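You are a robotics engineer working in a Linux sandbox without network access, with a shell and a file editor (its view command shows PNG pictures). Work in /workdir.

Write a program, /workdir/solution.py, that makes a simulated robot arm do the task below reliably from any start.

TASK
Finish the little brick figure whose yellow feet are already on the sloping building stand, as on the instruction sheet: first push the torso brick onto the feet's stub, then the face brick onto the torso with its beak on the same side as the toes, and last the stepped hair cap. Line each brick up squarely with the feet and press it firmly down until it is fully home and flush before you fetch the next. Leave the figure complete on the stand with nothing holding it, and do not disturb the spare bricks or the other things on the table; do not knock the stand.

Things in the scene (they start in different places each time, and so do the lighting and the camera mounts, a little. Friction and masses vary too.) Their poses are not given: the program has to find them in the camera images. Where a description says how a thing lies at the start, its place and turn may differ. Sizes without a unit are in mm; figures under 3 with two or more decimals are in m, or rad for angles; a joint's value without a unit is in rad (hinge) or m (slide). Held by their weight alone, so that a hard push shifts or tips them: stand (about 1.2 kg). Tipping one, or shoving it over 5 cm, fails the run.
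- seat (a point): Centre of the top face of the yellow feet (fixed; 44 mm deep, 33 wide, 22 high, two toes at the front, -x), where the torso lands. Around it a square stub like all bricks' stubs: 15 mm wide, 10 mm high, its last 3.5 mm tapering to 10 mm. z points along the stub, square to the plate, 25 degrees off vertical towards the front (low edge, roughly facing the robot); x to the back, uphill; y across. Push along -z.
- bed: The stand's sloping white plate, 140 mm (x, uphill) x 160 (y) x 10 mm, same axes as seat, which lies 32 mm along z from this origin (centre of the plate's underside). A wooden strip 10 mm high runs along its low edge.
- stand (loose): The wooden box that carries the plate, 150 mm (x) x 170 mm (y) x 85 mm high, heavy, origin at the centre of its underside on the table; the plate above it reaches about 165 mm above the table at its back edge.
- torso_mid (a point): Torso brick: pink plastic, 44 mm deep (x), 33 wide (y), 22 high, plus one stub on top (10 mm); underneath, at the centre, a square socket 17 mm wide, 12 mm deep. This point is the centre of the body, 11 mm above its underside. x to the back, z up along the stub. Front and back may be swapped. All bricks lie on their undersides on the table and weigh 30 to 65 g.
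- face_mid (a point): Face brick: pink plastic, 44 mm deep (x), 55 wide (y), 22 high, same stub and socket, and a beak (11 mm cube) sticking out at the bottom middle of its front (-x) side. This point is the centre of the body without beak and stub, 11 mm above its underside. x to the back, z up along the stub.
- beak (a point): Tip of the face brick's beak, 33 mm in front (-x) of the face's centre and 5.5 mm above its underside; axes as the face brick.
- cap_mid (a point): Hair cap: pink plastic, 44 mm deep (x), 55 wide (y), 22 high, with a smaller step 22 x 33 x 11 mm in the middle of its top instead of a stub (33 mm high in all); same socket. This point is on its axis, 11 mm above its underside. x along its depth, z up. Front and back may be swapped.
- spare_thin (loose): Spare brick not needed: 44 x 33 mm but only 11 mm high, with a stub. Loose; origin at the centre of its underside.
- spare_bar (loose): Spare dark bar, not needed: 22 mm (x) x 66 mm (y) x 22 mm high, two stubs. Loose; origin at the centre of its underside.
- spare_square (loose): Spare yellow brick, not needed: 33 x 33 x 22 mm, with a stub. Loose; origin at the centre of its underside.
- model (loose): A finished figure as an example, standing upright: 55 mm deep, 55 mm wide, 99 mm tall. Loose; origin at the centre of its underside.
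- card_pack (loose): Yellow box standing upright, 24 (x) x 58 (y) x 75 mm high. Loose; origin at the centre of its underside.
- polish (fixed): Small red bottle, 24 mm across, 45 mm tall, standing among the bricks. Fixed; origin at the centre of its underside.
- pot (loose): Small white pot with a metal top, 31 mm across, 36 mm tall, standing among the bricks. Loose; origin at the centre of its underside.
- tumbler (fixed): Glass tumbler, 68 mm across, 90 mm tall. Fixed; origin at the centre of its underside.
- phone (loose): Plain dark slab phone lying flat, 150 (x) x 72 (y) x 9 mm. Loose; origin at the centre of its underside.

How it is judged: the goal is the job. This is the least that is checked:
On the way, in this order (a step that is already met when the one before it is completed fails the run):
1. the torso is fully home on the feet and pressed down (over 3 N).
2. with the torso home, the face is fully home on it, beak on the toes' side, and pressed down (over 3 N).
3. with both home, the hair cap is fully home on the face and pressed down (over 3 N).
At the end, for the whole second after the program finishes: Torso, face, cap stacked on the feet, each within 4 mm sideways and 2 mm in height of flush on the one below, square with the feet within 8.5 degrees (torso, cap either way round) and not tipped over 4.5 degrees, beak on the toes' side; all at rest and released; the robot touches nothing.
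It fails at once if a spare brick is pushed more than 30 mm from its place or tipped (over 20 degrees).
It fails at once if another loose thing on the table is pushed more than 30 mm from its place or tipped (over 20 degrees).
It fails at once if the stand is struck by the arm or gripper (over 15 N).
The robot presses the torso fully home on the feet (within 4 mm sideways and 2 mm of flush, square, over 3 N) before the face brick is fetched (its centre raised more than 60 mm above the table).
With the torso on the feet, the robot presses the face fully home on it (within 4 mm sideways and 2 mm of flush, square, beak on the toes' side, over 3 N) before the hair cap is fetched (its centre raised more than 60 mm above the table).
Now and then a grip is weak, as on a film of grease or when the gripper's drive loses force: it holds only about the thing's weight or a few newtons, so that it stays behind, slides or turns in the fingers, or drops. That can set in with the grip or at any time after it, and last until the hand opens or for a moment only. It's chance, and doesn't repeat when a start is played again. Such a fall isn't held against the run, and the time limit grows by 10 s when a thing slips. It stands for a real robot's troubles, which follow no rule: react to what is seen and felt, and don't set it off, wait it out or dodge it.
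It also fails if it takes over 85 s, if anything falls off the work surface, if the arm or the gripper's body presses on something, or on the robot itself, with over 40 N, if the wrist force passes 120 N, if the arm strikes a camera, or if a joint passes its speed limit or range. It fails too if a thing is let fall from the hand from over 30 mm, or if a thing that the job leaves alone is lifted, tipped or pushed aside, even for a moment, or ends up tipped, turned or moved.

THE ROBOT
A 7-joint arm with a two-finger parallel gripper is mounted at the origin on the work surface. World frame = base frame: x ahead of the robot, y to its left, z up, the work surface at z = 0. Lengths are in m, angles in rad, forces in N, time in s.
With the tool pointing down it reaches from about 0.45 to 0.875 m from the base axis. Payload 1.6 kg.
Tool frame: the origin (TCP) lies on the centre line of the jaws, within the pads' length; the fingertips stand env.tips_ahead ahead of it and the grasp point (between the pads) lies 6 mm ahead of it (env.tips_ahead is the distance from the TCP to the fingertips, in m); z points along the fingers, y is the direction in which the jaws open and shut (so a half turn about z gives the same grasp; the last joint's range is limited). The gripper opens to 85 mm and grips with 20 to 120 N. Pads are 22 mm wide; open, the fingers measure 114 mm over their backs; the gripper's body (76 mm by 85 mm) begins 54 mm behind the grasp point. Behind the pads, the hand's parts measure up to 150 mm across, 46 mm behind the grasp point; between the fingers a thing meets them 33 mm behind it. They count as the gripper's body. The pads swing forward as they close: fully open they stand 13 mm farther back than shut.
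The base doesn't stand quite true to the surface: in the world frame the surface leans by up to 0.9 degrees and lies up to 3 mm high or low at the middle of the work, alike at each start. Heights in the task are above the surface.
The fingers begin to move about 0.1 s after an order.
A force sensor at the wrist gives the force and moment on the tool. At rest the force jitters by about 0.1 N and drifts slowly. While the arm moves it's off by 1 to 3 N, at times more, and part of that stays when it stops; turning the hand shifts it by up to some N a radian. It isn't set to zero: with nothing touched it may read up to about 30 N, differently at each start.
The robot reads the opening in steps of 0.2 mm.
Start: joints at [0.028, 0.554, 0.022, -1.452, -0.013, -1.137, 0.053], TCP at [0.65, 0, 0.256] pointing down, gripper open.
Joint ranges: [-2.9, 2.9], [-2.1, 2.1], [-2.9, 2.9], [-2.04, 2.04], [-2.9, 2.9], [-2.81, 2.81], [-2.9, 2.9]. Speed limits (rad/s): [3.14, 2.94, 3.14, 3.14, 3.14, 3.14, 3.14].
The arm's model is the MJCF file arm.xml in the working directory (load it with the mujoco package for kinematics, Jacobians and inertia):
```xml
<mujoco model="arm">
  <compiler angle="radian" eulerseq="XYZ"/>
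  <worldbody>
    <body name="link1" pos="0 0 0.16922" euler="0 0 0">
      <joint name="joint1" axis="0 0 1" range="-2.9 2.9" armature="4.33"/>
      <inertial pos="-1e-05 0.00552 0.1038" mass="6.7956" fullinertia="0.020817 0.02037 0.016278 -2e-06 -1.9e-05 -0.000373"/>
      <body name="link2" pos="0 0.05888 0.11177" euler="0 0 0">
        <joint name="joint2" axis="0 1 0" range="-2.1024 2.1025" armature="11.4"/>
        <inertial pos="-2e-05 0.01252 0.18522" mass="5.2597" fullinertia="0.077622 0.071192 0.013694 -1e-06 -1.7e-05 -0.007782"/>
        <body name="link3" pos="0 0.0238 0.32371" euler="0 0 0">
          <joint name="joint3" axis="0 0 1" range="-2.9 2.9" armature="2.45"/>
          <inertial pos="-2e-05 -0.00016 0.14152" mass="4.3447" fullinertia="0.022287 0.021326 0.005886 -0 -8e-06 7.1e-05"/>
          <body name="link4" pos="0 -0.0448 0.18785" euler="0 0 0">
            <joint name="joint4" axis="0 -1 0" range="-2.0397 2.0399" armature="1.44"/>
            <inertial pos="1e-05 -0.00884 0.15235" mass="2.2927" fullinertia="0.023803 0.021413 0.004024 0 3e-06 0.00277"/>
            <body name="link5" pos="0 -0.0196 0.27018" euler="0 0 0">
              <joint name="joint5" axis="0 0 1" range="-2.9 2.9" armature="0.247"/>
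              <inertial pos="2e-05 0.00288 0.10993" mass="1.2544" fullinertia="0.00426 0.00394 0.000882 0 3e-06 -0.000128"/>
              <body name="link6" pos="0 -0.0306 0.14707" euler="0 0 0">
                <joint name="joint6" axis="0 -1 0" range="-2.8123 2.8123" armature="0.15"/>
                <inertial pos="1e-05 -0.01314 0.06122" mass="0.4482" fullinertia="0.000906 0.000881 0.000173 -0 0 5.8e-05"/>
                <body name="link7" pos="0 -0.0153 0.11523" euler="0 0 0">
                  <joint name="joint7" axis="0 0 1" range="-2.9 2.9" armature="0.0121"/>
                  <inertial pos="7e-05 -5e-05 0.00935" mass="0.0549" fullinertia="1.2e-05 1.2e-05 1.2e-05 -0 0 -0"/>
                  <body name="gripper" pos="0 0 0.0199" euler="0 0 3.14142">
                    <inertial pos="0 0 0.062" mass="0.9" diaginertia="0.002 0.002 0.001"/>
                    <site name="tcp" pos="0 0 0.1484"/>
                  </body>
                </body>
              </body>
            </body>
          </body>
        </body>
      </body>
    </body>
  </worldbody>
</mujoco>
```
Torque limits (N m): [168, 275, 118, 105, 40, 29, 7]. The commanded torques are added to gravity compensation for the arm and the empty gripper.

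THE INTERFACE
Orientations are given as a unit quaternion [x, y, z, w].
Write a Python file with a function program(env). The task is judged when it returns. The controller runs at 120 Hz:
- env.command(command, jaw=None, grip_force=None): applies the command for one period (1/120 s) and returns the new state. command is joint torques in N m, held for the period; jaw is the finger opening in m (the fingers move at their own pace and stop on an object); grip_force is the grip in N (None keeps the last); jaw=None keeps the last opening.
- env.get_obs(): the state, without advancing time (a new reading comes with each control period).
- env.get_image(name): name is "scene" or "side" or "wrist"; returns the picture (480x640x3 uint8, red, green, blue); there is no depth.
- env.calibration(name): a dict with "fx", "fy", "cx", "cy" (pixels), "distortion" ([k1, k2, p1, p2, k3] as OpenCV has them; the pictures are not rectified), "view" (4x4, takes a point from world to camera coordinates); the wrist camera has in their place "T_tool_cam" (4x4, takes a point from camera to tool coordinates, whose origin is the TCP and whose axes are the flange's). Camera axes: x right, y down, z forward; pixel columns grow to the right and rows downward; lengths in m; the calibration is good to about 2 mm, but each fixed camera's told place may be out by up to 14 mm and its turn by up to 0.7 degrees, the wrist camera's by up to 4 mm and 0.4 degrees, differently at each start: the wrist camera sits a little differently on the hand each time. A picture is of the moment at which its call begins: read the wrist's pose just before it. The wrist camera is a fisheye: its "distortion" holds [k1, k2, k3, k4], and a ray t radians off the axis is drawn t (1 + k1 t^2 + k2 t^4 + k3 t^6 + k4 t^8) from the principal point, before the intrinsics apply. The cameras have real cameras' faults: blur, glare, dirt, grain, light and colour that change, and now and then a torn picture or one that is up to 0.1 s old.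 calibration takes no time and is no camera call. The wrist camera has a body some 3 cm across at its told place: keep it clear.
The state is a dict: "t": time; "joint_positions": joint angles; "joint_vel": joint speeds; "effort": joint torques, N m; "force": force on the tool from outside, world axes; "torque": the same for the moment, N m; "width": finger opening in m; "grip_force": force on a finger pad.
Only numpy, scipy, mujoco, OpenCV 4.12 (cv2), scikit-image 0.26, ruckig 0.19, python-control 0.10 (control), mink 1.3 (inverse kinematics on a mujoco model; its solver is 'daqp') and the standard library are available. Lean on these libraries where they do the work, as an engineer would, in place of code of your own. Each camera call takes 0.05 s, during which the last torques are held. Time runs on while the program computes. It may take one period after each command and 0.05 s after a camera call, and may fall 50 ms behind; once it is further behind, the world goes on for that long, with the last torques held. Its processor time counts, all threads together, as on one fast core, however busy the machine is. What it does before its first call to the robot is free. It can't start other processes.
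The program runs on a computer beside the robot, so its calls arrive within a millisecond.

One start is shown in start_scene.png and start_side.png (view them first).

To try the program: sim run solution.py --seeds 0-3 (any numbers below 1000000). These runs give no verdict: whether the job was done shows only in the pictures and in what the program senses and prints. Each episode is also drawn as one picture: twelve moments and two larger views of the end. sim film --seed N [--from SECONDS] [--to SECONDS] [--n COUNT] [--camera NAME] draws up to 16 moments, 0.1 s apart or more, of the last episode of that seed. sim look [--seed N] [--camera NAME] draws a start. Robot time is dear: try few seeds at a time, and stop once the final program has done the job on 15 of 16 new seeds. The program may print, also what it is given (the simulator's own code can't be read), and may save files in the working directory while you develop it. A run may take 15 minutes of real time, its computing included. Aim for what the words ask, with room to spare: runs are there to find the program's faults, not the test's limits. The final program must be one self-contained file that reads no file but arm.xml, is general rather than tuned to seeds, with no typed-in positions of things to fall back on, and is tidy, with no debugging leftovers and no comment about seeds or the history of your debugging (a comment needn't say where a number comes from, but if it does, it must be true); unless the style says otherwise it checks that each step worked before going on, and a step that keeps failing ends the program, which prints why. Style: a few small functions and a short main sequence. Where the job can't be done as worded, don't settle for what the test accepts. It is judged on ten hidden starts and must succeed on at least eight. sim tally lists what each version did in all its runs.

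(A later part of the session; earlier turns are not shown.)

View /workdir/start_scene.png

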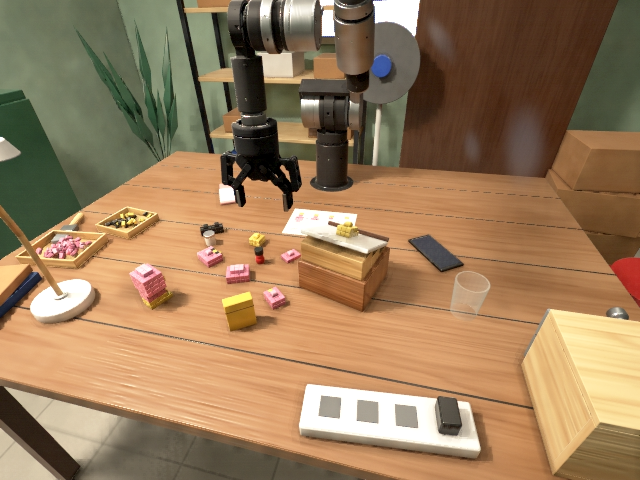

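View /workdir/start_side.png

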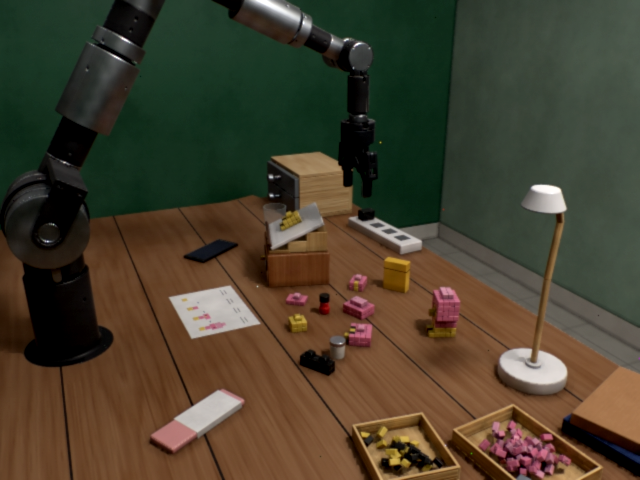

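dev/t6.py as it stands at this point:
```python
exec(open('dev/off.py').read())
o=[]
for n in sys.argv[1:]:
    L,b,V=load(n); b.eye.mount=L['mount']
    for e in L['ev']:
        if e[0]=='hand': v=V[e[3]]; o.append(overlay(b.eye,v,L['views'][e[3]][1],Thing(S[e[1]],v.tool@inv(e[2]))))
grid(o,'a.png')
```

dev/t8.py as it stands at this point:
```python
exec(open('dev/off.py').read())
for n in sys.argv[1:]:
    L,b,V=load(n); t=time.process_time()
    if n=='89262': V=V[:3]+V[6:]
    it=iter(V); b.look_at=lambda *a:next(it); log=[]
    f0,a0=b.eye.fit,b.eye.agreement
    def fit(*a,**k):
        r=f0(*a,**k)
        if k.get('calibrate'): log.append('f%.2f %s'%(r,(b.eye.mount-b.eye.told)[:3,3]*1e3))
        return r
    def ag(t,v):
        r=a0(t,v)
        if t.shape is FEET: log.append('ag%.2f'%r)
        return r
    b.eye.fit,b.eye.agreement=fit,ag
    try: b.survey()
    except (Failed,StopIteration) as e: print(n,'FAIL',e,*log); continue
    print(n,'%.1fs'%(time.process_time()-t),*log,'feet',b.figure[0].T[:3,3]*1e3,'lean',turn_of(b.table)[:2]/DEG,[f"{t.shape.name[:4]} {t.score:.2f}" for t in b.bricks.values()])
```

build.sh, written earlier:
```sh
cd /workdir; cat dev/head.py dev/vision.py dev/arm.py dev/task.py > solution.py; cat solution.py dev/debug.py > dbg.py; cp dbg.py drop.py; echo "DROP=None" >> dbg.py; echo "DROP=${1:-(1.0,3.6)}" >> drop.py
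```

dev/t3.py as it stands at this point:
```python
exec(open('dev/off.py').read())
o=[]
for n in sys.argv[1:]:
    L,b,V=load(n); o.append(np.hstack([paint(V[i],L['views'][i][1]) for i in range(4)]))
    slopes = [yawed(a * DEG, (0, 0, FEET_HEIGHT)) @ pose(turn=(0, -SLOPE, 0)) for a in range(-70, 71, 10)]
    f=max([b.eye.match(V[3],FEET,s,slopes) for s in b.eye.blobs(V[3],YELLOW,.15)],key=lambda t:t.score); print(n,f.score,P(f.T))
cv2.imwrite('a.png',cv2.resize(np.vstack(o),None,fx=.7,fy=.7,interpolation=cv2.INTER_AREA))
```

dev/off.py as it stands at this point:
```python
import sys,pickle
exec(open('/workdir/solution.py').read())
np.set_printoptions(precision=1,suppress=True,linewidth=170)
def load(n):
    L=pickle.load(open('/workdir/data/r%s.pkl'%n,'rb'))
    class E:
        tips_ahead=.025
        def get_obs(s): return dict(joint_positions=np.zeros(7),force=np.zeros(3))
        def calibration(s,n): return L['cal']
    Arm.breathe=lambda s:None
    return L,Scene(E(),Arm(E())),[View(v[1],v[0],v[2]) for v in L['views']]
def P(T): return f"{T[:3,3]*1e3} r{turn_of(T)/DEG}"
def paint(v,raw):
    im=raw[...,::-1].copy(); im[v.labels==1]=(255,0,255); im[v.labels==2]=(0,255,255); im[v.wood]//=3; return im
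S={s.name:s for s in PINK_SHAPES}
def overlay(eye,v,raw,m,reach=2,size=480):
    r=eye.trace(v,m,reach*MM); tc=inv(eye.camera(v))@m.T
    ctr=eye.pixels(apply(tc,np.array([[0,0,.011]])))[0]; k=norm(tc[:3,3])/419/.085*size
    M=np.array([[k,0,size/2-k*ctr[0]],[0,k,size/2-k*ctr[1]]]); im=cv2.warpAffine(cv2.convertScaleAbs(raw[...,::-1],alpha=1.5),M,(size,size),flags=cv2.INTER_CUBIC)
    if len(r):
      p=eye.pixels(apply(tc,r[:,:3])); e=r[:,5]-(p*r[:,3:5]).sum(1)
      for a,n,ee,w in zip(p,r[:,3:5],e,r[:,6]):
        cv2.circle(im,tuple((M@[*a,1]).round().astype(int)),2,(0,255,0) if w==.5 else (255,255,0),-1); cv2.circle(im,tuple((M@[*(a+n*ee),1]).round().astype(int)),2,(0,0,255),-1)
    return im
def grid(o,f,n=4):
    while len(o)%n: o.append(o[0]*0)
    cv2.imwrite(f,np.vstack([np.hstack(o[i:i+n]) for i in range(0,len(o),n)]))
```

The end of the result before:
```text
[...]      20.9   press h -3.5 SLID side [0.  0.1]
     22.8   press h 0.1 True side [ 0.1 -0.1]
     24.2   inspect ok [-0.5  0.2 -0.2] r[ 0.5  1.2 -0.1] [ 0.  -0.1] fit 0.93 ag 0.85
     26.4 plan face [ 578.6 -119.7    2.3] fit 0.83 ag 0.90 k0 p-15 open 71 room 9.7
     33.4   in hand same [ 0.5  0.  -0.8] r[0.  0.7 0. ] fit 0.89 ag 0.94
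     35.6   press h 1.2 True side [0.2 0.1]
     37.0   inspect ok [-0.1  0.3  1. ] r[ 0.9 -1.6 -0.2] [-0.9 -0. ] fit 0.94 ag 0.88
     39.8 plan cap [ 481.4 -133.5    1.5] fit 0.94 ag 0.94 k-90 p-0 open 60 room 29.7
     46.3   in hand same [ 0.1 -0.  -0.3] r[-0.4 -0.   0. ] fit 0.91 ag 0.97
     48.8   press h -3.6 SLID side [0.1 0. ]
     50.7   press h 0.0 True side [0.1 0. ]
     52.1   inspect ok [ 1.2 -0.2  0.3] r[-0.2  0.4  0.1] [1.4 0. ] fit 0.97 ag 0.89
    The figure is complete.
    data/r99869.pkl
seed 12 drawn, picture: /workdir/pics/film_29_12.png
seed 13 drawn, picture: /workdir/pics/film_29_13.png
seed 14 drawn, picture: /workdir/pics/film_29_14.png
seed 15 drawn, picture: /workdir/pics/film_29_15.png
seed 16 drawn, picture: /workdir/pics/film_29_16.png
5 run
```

```bash
cd /workdir; python - <<'E'
exec(open('/workdir/dev/ed.py').read())
sub('debug',"    if DROP:\n","    _L['fixed']=[env.get_image('side')]\n    if DROP:\n")
sub('debug',"stdout)\n    _save()","stdout)\n    _L['fixed'].append(env.get_image('side')); _save()")
E
sh dev/build.sh "(0.5,4.0)"; sim run drop.py --seeds 10,11,17,18,19
```

View /workdir/pics/film_29_16.png

```text
seed 10: ran (65.49 s, 0.1 s of it while the program computed)
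  peaks (forces smoothed over 0.04 s; joint_speed as a share of its limit): {'wrist_N': 11.64, 'joint_speed': 0.61}
  printed:
     10.5 fit 0.96 mount [ 3.4  0.9 -0.4] feet [583.4 217.4 134.1] -12 lean [-0.  -0.3] ['thin 0.93', 'cap 0.92', 'tors 0.89', 'face 0.85']
     12.4 plan torso [ 496.2 -134.     1.5] fit 0.84 ag 0.86 k-90 p-0 open 60 room 14.1
     19.1   in hand same [ 0.4 -0.2 -0.9] r[2.  0.  0.1] fit 0.94 ag 0.96
     21.3   press h 1.8 True side [-0.2  0. ]
     22.7   inspect ok [ 0.4 -0.3  0. ] r[ 1.1  0.2 -0.1] [ 0.5 -0.6] fit 0.96 ag 0.85
     25.1 plan face [ 592.3 -327.4    2.3] fit 0.84 ag 0.89 k0 p-0 open 71 room 81.5
     28.6 INJECT DROP [ 594.  -322.3  250.3]
     31.1 NOT HOME w 0.0
     41.1 SEARCH [ 627.2 -298.     2.2] r[  0.   -0.3 -34.1] 0.89 tilt 0 view 13
     42.6 plan face [ 627.2 -297.9    2.5] fit 0.91 ag 0.89 k0 p-0 open 71 room 11.7
     48.6   in hand MOVED [ 0.5  0.5 -3.5] r[-0.1 -0.1  0. ] [ 0.5  0.5 -3.5] r[-0.1 -0.1  0. ] fit 0.87 ag 0.90
     51.0   press h 0.6 True side [ 0.1 -0.1]
     52.4   inspect ok [-0.5 -0.3  0.2] r[0.  0.2 0. ] [-0.5 -0.3] fit 1.00 ag 0.80
     54.8 plan cap [ 619.7 -189.8    2.3] fit 0.82 ag 0.92 k0 p-0 open 71 room 20.3
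     60.5   in hand same [-0.   0.5 -0.1] r[-0.1  1.1  0. ] fit 0.91 ag 0.98
     62.7   press h 1.1 True side [-0.  -0.2]
     64.1   inspect ok [-1.3 -0.4  0.6] r[-0.1  0.4 -0. ] [-1.4 -0.3] fit 1.00 ag 0.83
    The figure is complete.
    data/r87528.pkl
seed 11: ran (64.88 s)
  peaks (forces smoothed over 0.04 s; joint_speed as a share of its limit): {'wrist_N': 12.12, 'joint_speed': 0.61}
  printed:
     11.1 fit 0.94 mount [ 4.1 -1.7 -0.1] feet [532.4 258.3 134. ] -16 lean [-0.1 -0.6] ['thin 0.90', 'cap 0.89', 'tors 0.87', 'face 0.83']
     12.8 plan torso [ 519.9 -117.5    1.7] fit 0.82 ag 0.93 k0 p15 open 49 room 8.7
     17.5 INJECT DROP [562.6  19.2 242.6]
     19.0 NOT HOME w 0.0
     26.6 SEARCH [602.1 129.7   2.2] r[-0.1 -0.6 -5.5] 0.91 tilt 0 view 10
     28.3 plan torso [601.5 129.7   2.5] fit 0.99 ag 0.89 k0 p30 open 49 room 14.6
     34.0   in hand same [-1.7  0.1 -0.6] r[0.  0.3 0. ] fit 0.82 ag 0.96
     36.9   press h 0.9 True side [ 0. -0.]
     38.3   inspect ok [-0.8  0.5  0.1] r[0.5 1.  0.1] [-0.4  0.3] fit 0.96 ag 0.77
     40.6 plan face [ 423.3 -302.     0.9] fit 0.93 ag 0.88 k0 p15 open 71 room 20.2
     46.9   in hand MOVED [ 1.6  0.2 -1.9] r[-0.   1.3 -0. ] [ 1.6  0.2 -1.9] r[-0.   1.3 -0. ] fit 0.73 ag 0.95
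     49.7   press h -0.1 True side [ 0.2 -0.1]
     51.1   inspect ok [-1.2 -0.3  0.1] r[0.2 1.5 0.3] [-0.7 -0.4] fit 0.91 ag 0.84
     53.4 plan cap [ 557.9 -226.1    2.2] fit 0.85 ag 0.93 k0 p30 open 64 room 7.3
     59.3   in hand same [0.4 0.  0. ] r[ 0.  -1.1  0. ] fit 0.91 ag 0.91
     62.1   press h 1.3 True side [-0. -0.]
     63.5   inspect ok [-1.   0.1  0.7] r[0.3 0.5 0.1] [-1.5 -0. ] fit 0.91 ag 0.81
    The figure is complete.
    data/r12766.pkl
seed 17: ran (88.39 s, 0.15 s of it while the program computed)
  peaks (forces smoothed over 0.04 s; joint_speed as a share of its limit): {'wrist_N': 12.1, 'joint_speed': 0.61}
  printed:
     16.3 fit 0.96 mount [-1.3 -0.6  3.7] feet [692.8 171.6 135.6] -4 lean [-0.  -0.4] ['cap 0.89', 'thin 0.86', 'face 0.86', 'tors 0.81']
     18.0 plan torso [614.1  31.2   2.7] fit 0.87 ag 0.86 k0 p-0 open 49 room 7.7
     20.3 INJECT DROP [609.3  29.2  31.9]
     21.4 PICK FAILED w 0.0
     29.7 SEARCH [614.3  31.5   2.8] r[-0.  -0.4 22.6] 0.79 tilt 0 view 13
     31.5 plan torso [614.3  31.7   2.8] fit 0.97 ag 0.84 k0 p-0 open 49 room 7.6
     36.8   in hand MOVED [-10.1   0.  -12.5] r[-0.  15.1 -0. ] [-10.1   0.  -12.5] r[-0.  15.1 -0. ] fit 0.67 ag 0.88
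     37.3 NOT HOME w 31.4
     42.6   press h -7.6 True side [ 0.2 -0. ]
     44.1 SET DOWN
     52.6 SEARCH [616.9  33.9   2.7] r[-0.1 -0.4 32.9] 0.80 tilt 0 view 19
     54.4 plan torso [617.   33.6   2.8] fit 0.94 ag 0.84 k-90 p15 open 60 room 11.4
     60.5   in hand same [ 0.4 -0.1 -0.7] r[1.3 0.  0.1] fit 0.73 ag 0.90
     63.2   press h 1.3 True side [-0.4  0.1]
     64.6   inspect ok [ 0.2  0.3 -0.2] r[ 1.6  0.3 -0. ] [ 0.3 -0.3] fit 0.91 ag 0.64
     66.7 plan face [ 581.  -227.7    2.6] fit 0.85 ag 0.87 k0 p-0 open 71 room 25.8
     72.0   in hand same [-0.3  0.6 -0.8] r[-0.   1.6  0.2] fit 0.77 ag 0.94
     74.3   press h 1.3 True side [0.4 0. ]
     75.7   inspect ok [-0.3  0.4 -0.1] r[-0.2  0.6  0. ] [-0.1  0.5] fit 1.00 ag 0.74
     77.6 plan cap [ 515.2 -114.9    1.9] fit 0.88 ag 0.93 k180 p15 open 71 room 10.6
     83.3   in hand same [ 0.7 -0.6 -0.7] r[ 0.1 -2.6  0.1] fit 0.70 ag 0.94
    data/r97222.pkl
     85.7   press h 3.5 True side [-0.3  0.2]
     87.0   inspect ok [ 1.2 -0.3  0.9] r[ 0.5 -1.2  0.1] [ 1.2 -0.5] fit 0.83 ag 0.85
    The figure is complete.
    data/r97222.pkl
seed 18: ran (69.09 s)
  peaks (forces smoothed over 0.04 s; joint_speed as a share of its limit): {'wrist_N': 12.67, 'joint_speed': 0.61}
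  printed:
     10.8 fit 0.97 mount [ 2.7 -1.7  3.1] feet [620.4 258.9 136.2] -14 lean [ 0.  -0.5] ['cap 0.94', 'thin 0.92', 'tors 0.88', 'face 0.85']
     12.5 plan torso [ 527.2 -119.9    2.3] fit 0.90 ag 0.88 k-90 p-0 open 60 room 19.3
     19.0   in hand same [ 0.2  0.5 -0.3] r[2.2 0.  0. ] fit 0.96 ag 0.95
     21.4   press h 0.6 True side [-0.1 -0. ]
     22.8   inspect ok [ 1.   0.4 -0.2] r[1.3 0.1 0. ] [ 1. -0.] fit 0.98 ag 0.86
     24.4 plan face [554.5  99.1   2.6] fit 1.00 ag 0.83 k0 p-0 open 71 room 10.7
     29.9   in hand MOVED [ 2.6  0.  -0.9] r[0.  0.5 0.1] [ 2.6  0.  -0.9] r[0.  0.5 0.1] fit 0.89 ag 0.93
     32.5   press h -0.3 True side [ 0.2 -0. ]
     33.9   inspect ok [-0.6 -0.1  0.3] r[ 0.1 -0.4 -0.1] [-0.9 -0.1] fit 0.98 ag 0.91
     36.2 plan cap [ 504.4 -265.     1.9] fit 0.85 ag 0.97 k180 p-0 open 71 room 8.3
     39.5 INJECT DROP [ 504.1 -264.7  111.2]
     40.1 PICK FAILED w 26.5
     45.2   press h -0.8 True side [ 0.1 -0. ]
     47.1 SET DOWN
     55.7 SEARCH [ 525.9 -238.7    2.2] r[ -0.5  -0.3 136. ] 0.95 tilt 0 view 16
     57.4 plan cap [ 525.6 -238.8    2.1] fit 0.96 ag 0.95 k-90 p-15 open 60 room 18.5
     64.0   in hand same [ 0.3  0.8 -1.2] r[1.4 0.  0. ] fit 0.65 ag 0.91
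     66.3   press h 0.4 True side [-0.2 -0.1]
     67.7   inspect ok [ 0.9  0.5 -0.4] r[ 1.  -0.1 -0.2] [ 0.9 -0. ] fit 0.90 ag 0.95
    The figure is complete.
    data/r13333.pkl
seed 19: ran (65.83 s, 0.05 s of it while the program computed)
  peaks (forces smoothed over 0.04 s; joint_speed as a share of its limit): {'wrist_N': 12.09, 'joint_speed': 0.61}
  printed:
     10.3 fit 0.95 mount [2.1 0.9 0.8] feet [595.7 117.8 135.8] -15 lean [ 0.1 -0.6] ['cap 0.93', 'thin 0.91', 'tors 0.88', 'face 0.87']
     11.9 plan torso [ 527.2 -231.4    2.2] fit 1.00 ag 0.85 k0 p15 open 49 room 29.2
     17.5 INJECT DROP [618.2 111.3 250. ]
     17.6   in hand MOVED [ 1.   0.  -1.4] r[0. 2. 0.] [ 1.   0.  -1.4] r[0. 2. 0.] fit 0.93 ag 0.96
     19.9   press h 3.8 True side [-0.1 -0.2]
     21.6 NOT HOME w 0.0
     31.1 SEARCH [636.5 111.5 155.5] r[ -2.4 -25.5 -18.4] 0.95 tilt 0 view 11
     33.0 plan torso [636.  111.7 155.5] fit 0.92 ag 0.95 k0 p15 open 49 room 10.9
     37.1   in hand same [-0.3 -0.2 -0.1] r[ 0.  -2.5 -0. ] fit 0.95 ag 0.94
     39.8   press h 0.7 True side [0.2 0.1]
     41.2   inspect ok [-1.4  0.4 -0.4] r[0.5 1.2 0.1] [-0.7  0.2] fit 0.94 ag 0.82
     43.1 plan face [ 408.9 -277.3    0.7] fit 0.98 ag 0.87 k0 p15 open 71 room 1000.0
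     49.1   in hand MOVED [ 1.2 -0.1 -0.7] r[0.1 1.8 0. ] [ 1.2 -0.1 -0.7] r[0.1 1.8 0. ] fit 0.78 ag 0.96
     51.9   press h 0.2 True side [ 0.  -0.1]
     53.3   inspect ok [-1.5  0.  -0.2] r[0.1 0.8 0.2] [-1. -0.] fit 0.92 ag 0.82
     55.0 plan cap [544.6 -73.9   2.4] fit 0.89 ag 0.92 k180 p15 open 71 room 24.5
     60.5   in hand same [ 0.6  0.2 -0.3] r[-0.   0.1 -0.1] fit 0.85 ag 0.96
     63.1   press h 0.7 True side [-0. -0.]
     64.5   inspect ok [1.3 0.5 0.4] r[-0.3 -0.9  0.2] [1.1 0.6] fit 0.95 ag 0.80
    The figure is complete.
    data/r9157.pkl
seed 10 drawn, picture: /workdir/pics/film_34_10.png
seed 11 drawn, picture: /workdir/pics/film_34_11.png
seed 17 drawn, picture: /workdir/pics/film_34_17.png
seed 18 drawn, picture: /workdir/pics/film_34_18.png
seed 19 drawn, picture: /workdir/pics/film_34_19.png
5 run
```

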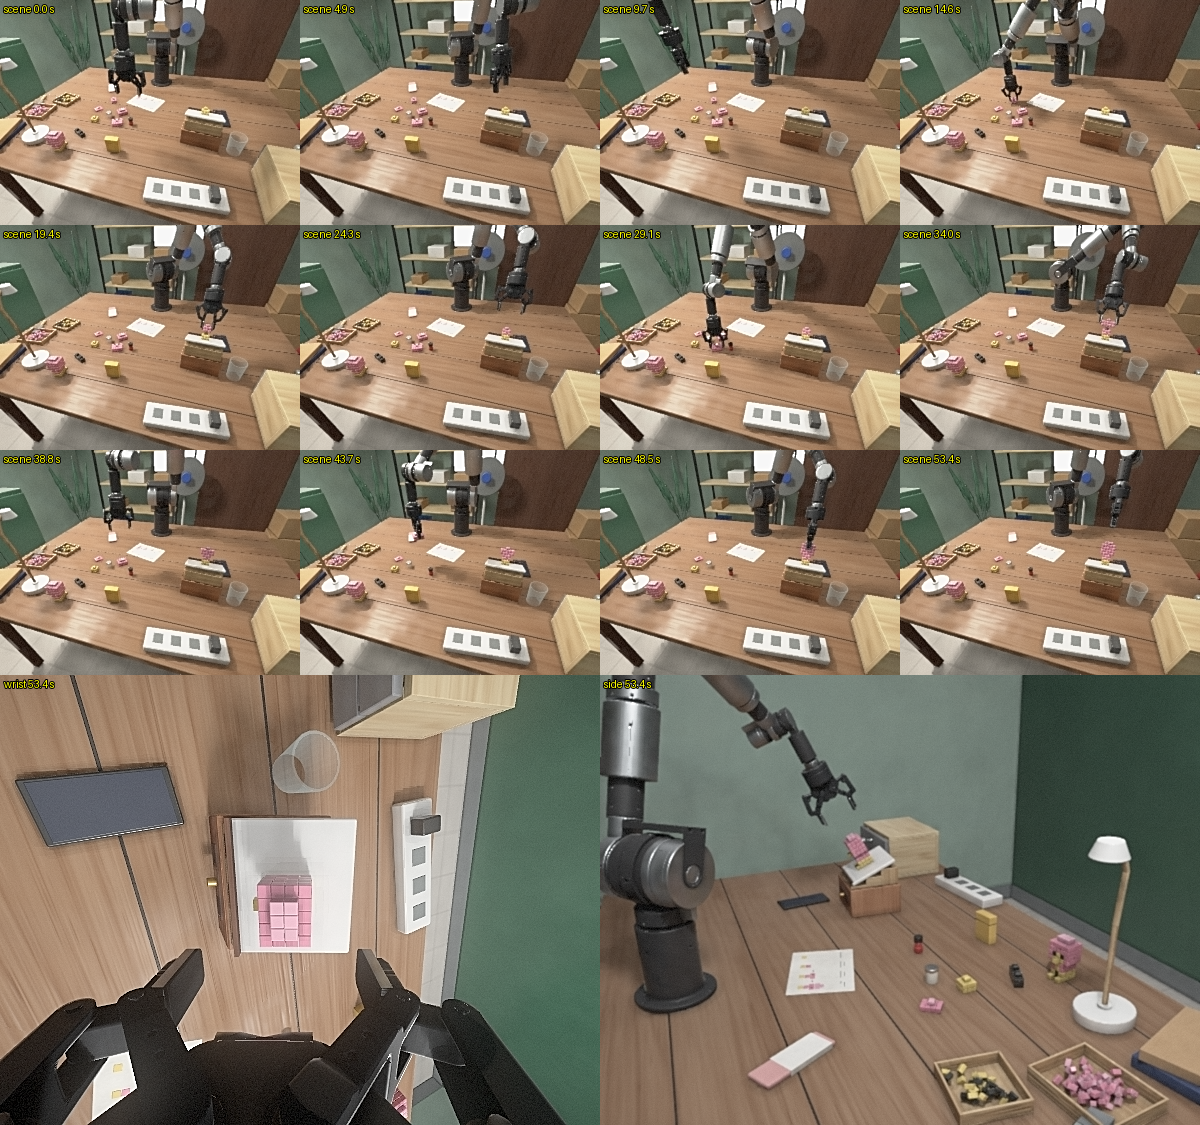

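```bash
cd /workdir; cat > dev/t6.py <<'E'
exec(open('dev/off.py').read())
o=[]
for n in sys.argv[1:]:
    L,b,V=load(n); b.eye.mount=L['mount']
    for e in L['ev']:
        if e[0]=='obst': last=e
        if e[0]=='hand':
            i=e[3]; o.append(overlay(b.eye,V[i-1],L['views'][i-1][1],Thing(S[e[1]],last[1],last[1]),2,320))
            v=V[i]; o.append(overlay(b.eye,v,L['views'][i][1],Thing(S[e[1]],v.tool@inv(e[2]),v.tool),2,320))
grid(o,'b.png',6)
E
python dev/t6.py 97222 13333 12766 99869; python dev/t3.py 97222 2>&1 | tail -1; python dev/t8.py 97222
```

View /workdir/b.png

```text
AttributeError: 'View' object has no attribute 'wood'
97222 2.7s f0.63 [-0.1 -0.2 -0.2] ag0.22 f0.86 [ 0.2 -1.8  1.9] ag0.73 f0.96 [-1.  -0.7  3.7] f0.96 [-1.3 -0.6  3.7] feet [692.8 171.6 135.6] lean [-0.  -0.4] ['cap 0.89', 'thin 0.86', 'face 0.86', 'tors 0.81']
```

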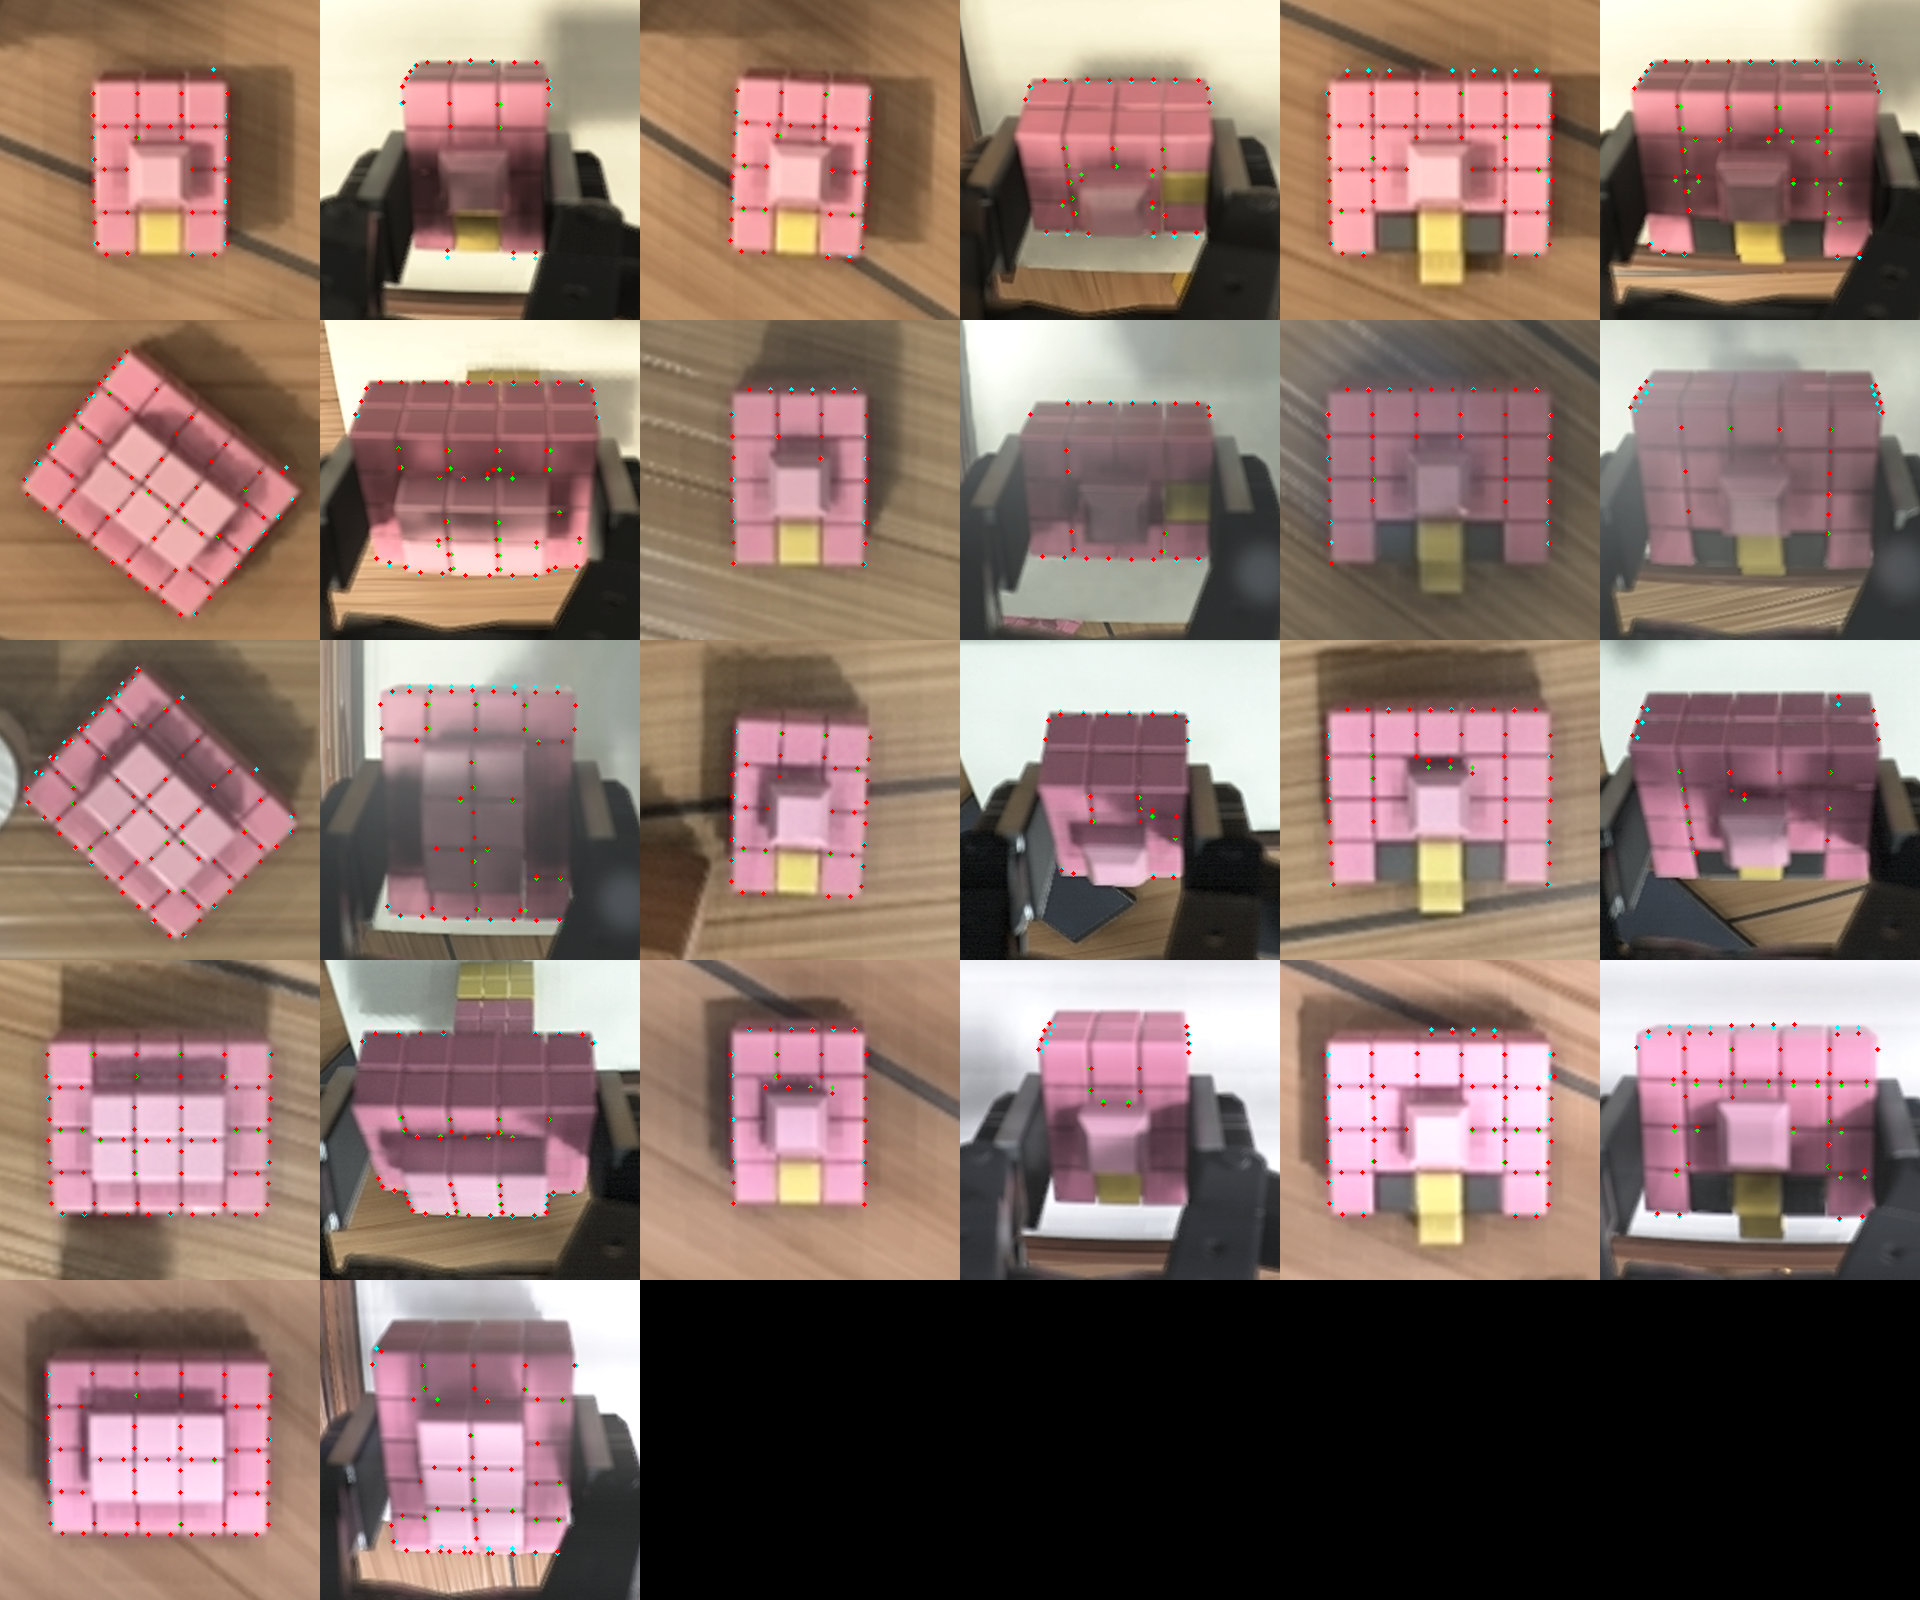

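```bash
cd /workdir; cat > dev/t10.py <<'E'
exec(open('dev/off.py').read())
np.set_printoptions(precision=0)
for n in sys.argv[1:]:
    L=pickle.load(open('data/r%s.pkl'%n,'rb')); a=[];w=[]
    for _,p,_,t in L['views'][:16]:
        f=cv2.resize(p[:320],None,fx=.25,fy=.25,interpolation=cv2.INTER_AREA).reshape(-1,3)+4.
        uv=np.log(f[:,[0,2]]/f[:,1:2]); br=f[:,2]>=np.percentile(f[:,2],98.5)
        a.append('%3.0f,%3.0f'%tuple(np.median(uv[br],0)*100)); w.append('%3.0f,%3.0f'%tuple(np.median(uv,0)*100))
    print(n,'white',*a); print(n,'table',*w)
E
python dev/t10.py 97222 55390 13333 12766 78496 97537 67598; sed -i 's/v.wood/v.table/' dev/off.py; python - <<'E'
exec(open('/workdir/dev/off.py').read())
L,b,V=load(97222); o=[]
for i in (0,1,2): o.append(L['views'][i][1][...,::-1])
for i in (0,1,2): o.append(paint(V[i],L['views'][i][1]))
grid(o,'/workdir/a.png',3)
E
```

View /workdir/a.png

```text
97222 white   2,-12   3,-13   2,-11   2, -9   3,-14   4,-16   2, -8   1, -5   3,-10   2, -8   2, -9   1, -6   2, -8   1, -6   1, -8   2, -9
97222 table  25,-32  26,-33  26,-33  26,-33  23,-30  20,-27  27,-34  26,-34  26,-34  26,-33  26,-33  26,-32  26,-34  26,-33  26,-33  24,-27
55390 white  -7,  2  -4,  1  -2,  0  -3,  1  -3,  1  -5,  1  -4,  1  -6,  2  -1,  0  -1,  0  -2,  0  -5,  1  -6,  2  -3,  1  -5,  1  -6,  2
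55390 table  11,-13   7, -9   9,-11  11,-14  11,-13  11,-13  12,-14  11,-13  10,-12  12,-14  10,-12  11,-12  10,-11  11,-13  11,-12  11,-12
13333 white  -2, -4  -2, -6  -2, -6   1, -2  -3, -7   1, -2   1, -3  -1, -2  -2, -4  -1, -3  -2, -4  -2, -5   1, -3  -2, -4   1, -2   1, -2
13333 table  12,-19   9,-14   9,-16  13,-21  14,-22  14,-22  15,-22   6,-10   3, -9  13,-20  11,-17  12,-17  14,-24  14,-23  14,-24  15,-24
12766 white  -3, -2  -1, -1  -3, -1  -2, -2  -3, -2   0,  0  -2, -2  -3, -1  -2, -2  -1, -1   1, -2  -3, -2  -1, -1  -2, -1  -2, -2  -2, -2
12766 table  17,-26  16,-25  17,-26  17,-25  18,-27  17,-25  17,-26  17,-26  18,-27  17,-25  17,-25  18,-26  17,-26  15,-23  17,-25  17,-26
78496 white  -1,  4  -1,  4  -1,  2  -2,  3  -1,  1   0,  0  -2,  4  -1,  3  -1,  2  -2,  2  -1,  2  -1,  2  -2,  2  -1,  2  -1,  2
78496 table  16,-13  16,-11  15,-10  17,-13  17,-14  16,-15  17,-13  15, -9  15, -9  16,-13  15, -9  16, -9  17,-14  16, -9  16,-10
97537 white   0,  1   1,  1   1,  1   0,  1   1,  1   0,  1   0,  1   0,  1   1,  1   1,  1   0,  1   1,  1   0,  1   1,  1   1,  1
97537 table  18,-13  16,-12  12, -8  19,-15  19,-15  19,-15  20,-16  14, -9  14,-10  19,-16  15, -9  14,-10  19,-14  17,-12  18,-12
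67598 white   0,  1   1,  1   0,  1   1,  1   0,  1   1,  1   0,  1   0,  1   0,  1   0,  0   0,  1   0,  1   0,  1   1,  1   1,  1
67598 table  24,-18  22,-17  21,-14  24,-18  25,-19  25,-20  23,-20  21,-14  20,-13  24,-19  21,-14  21,-14  25,-19  23,-16  23,-16
```

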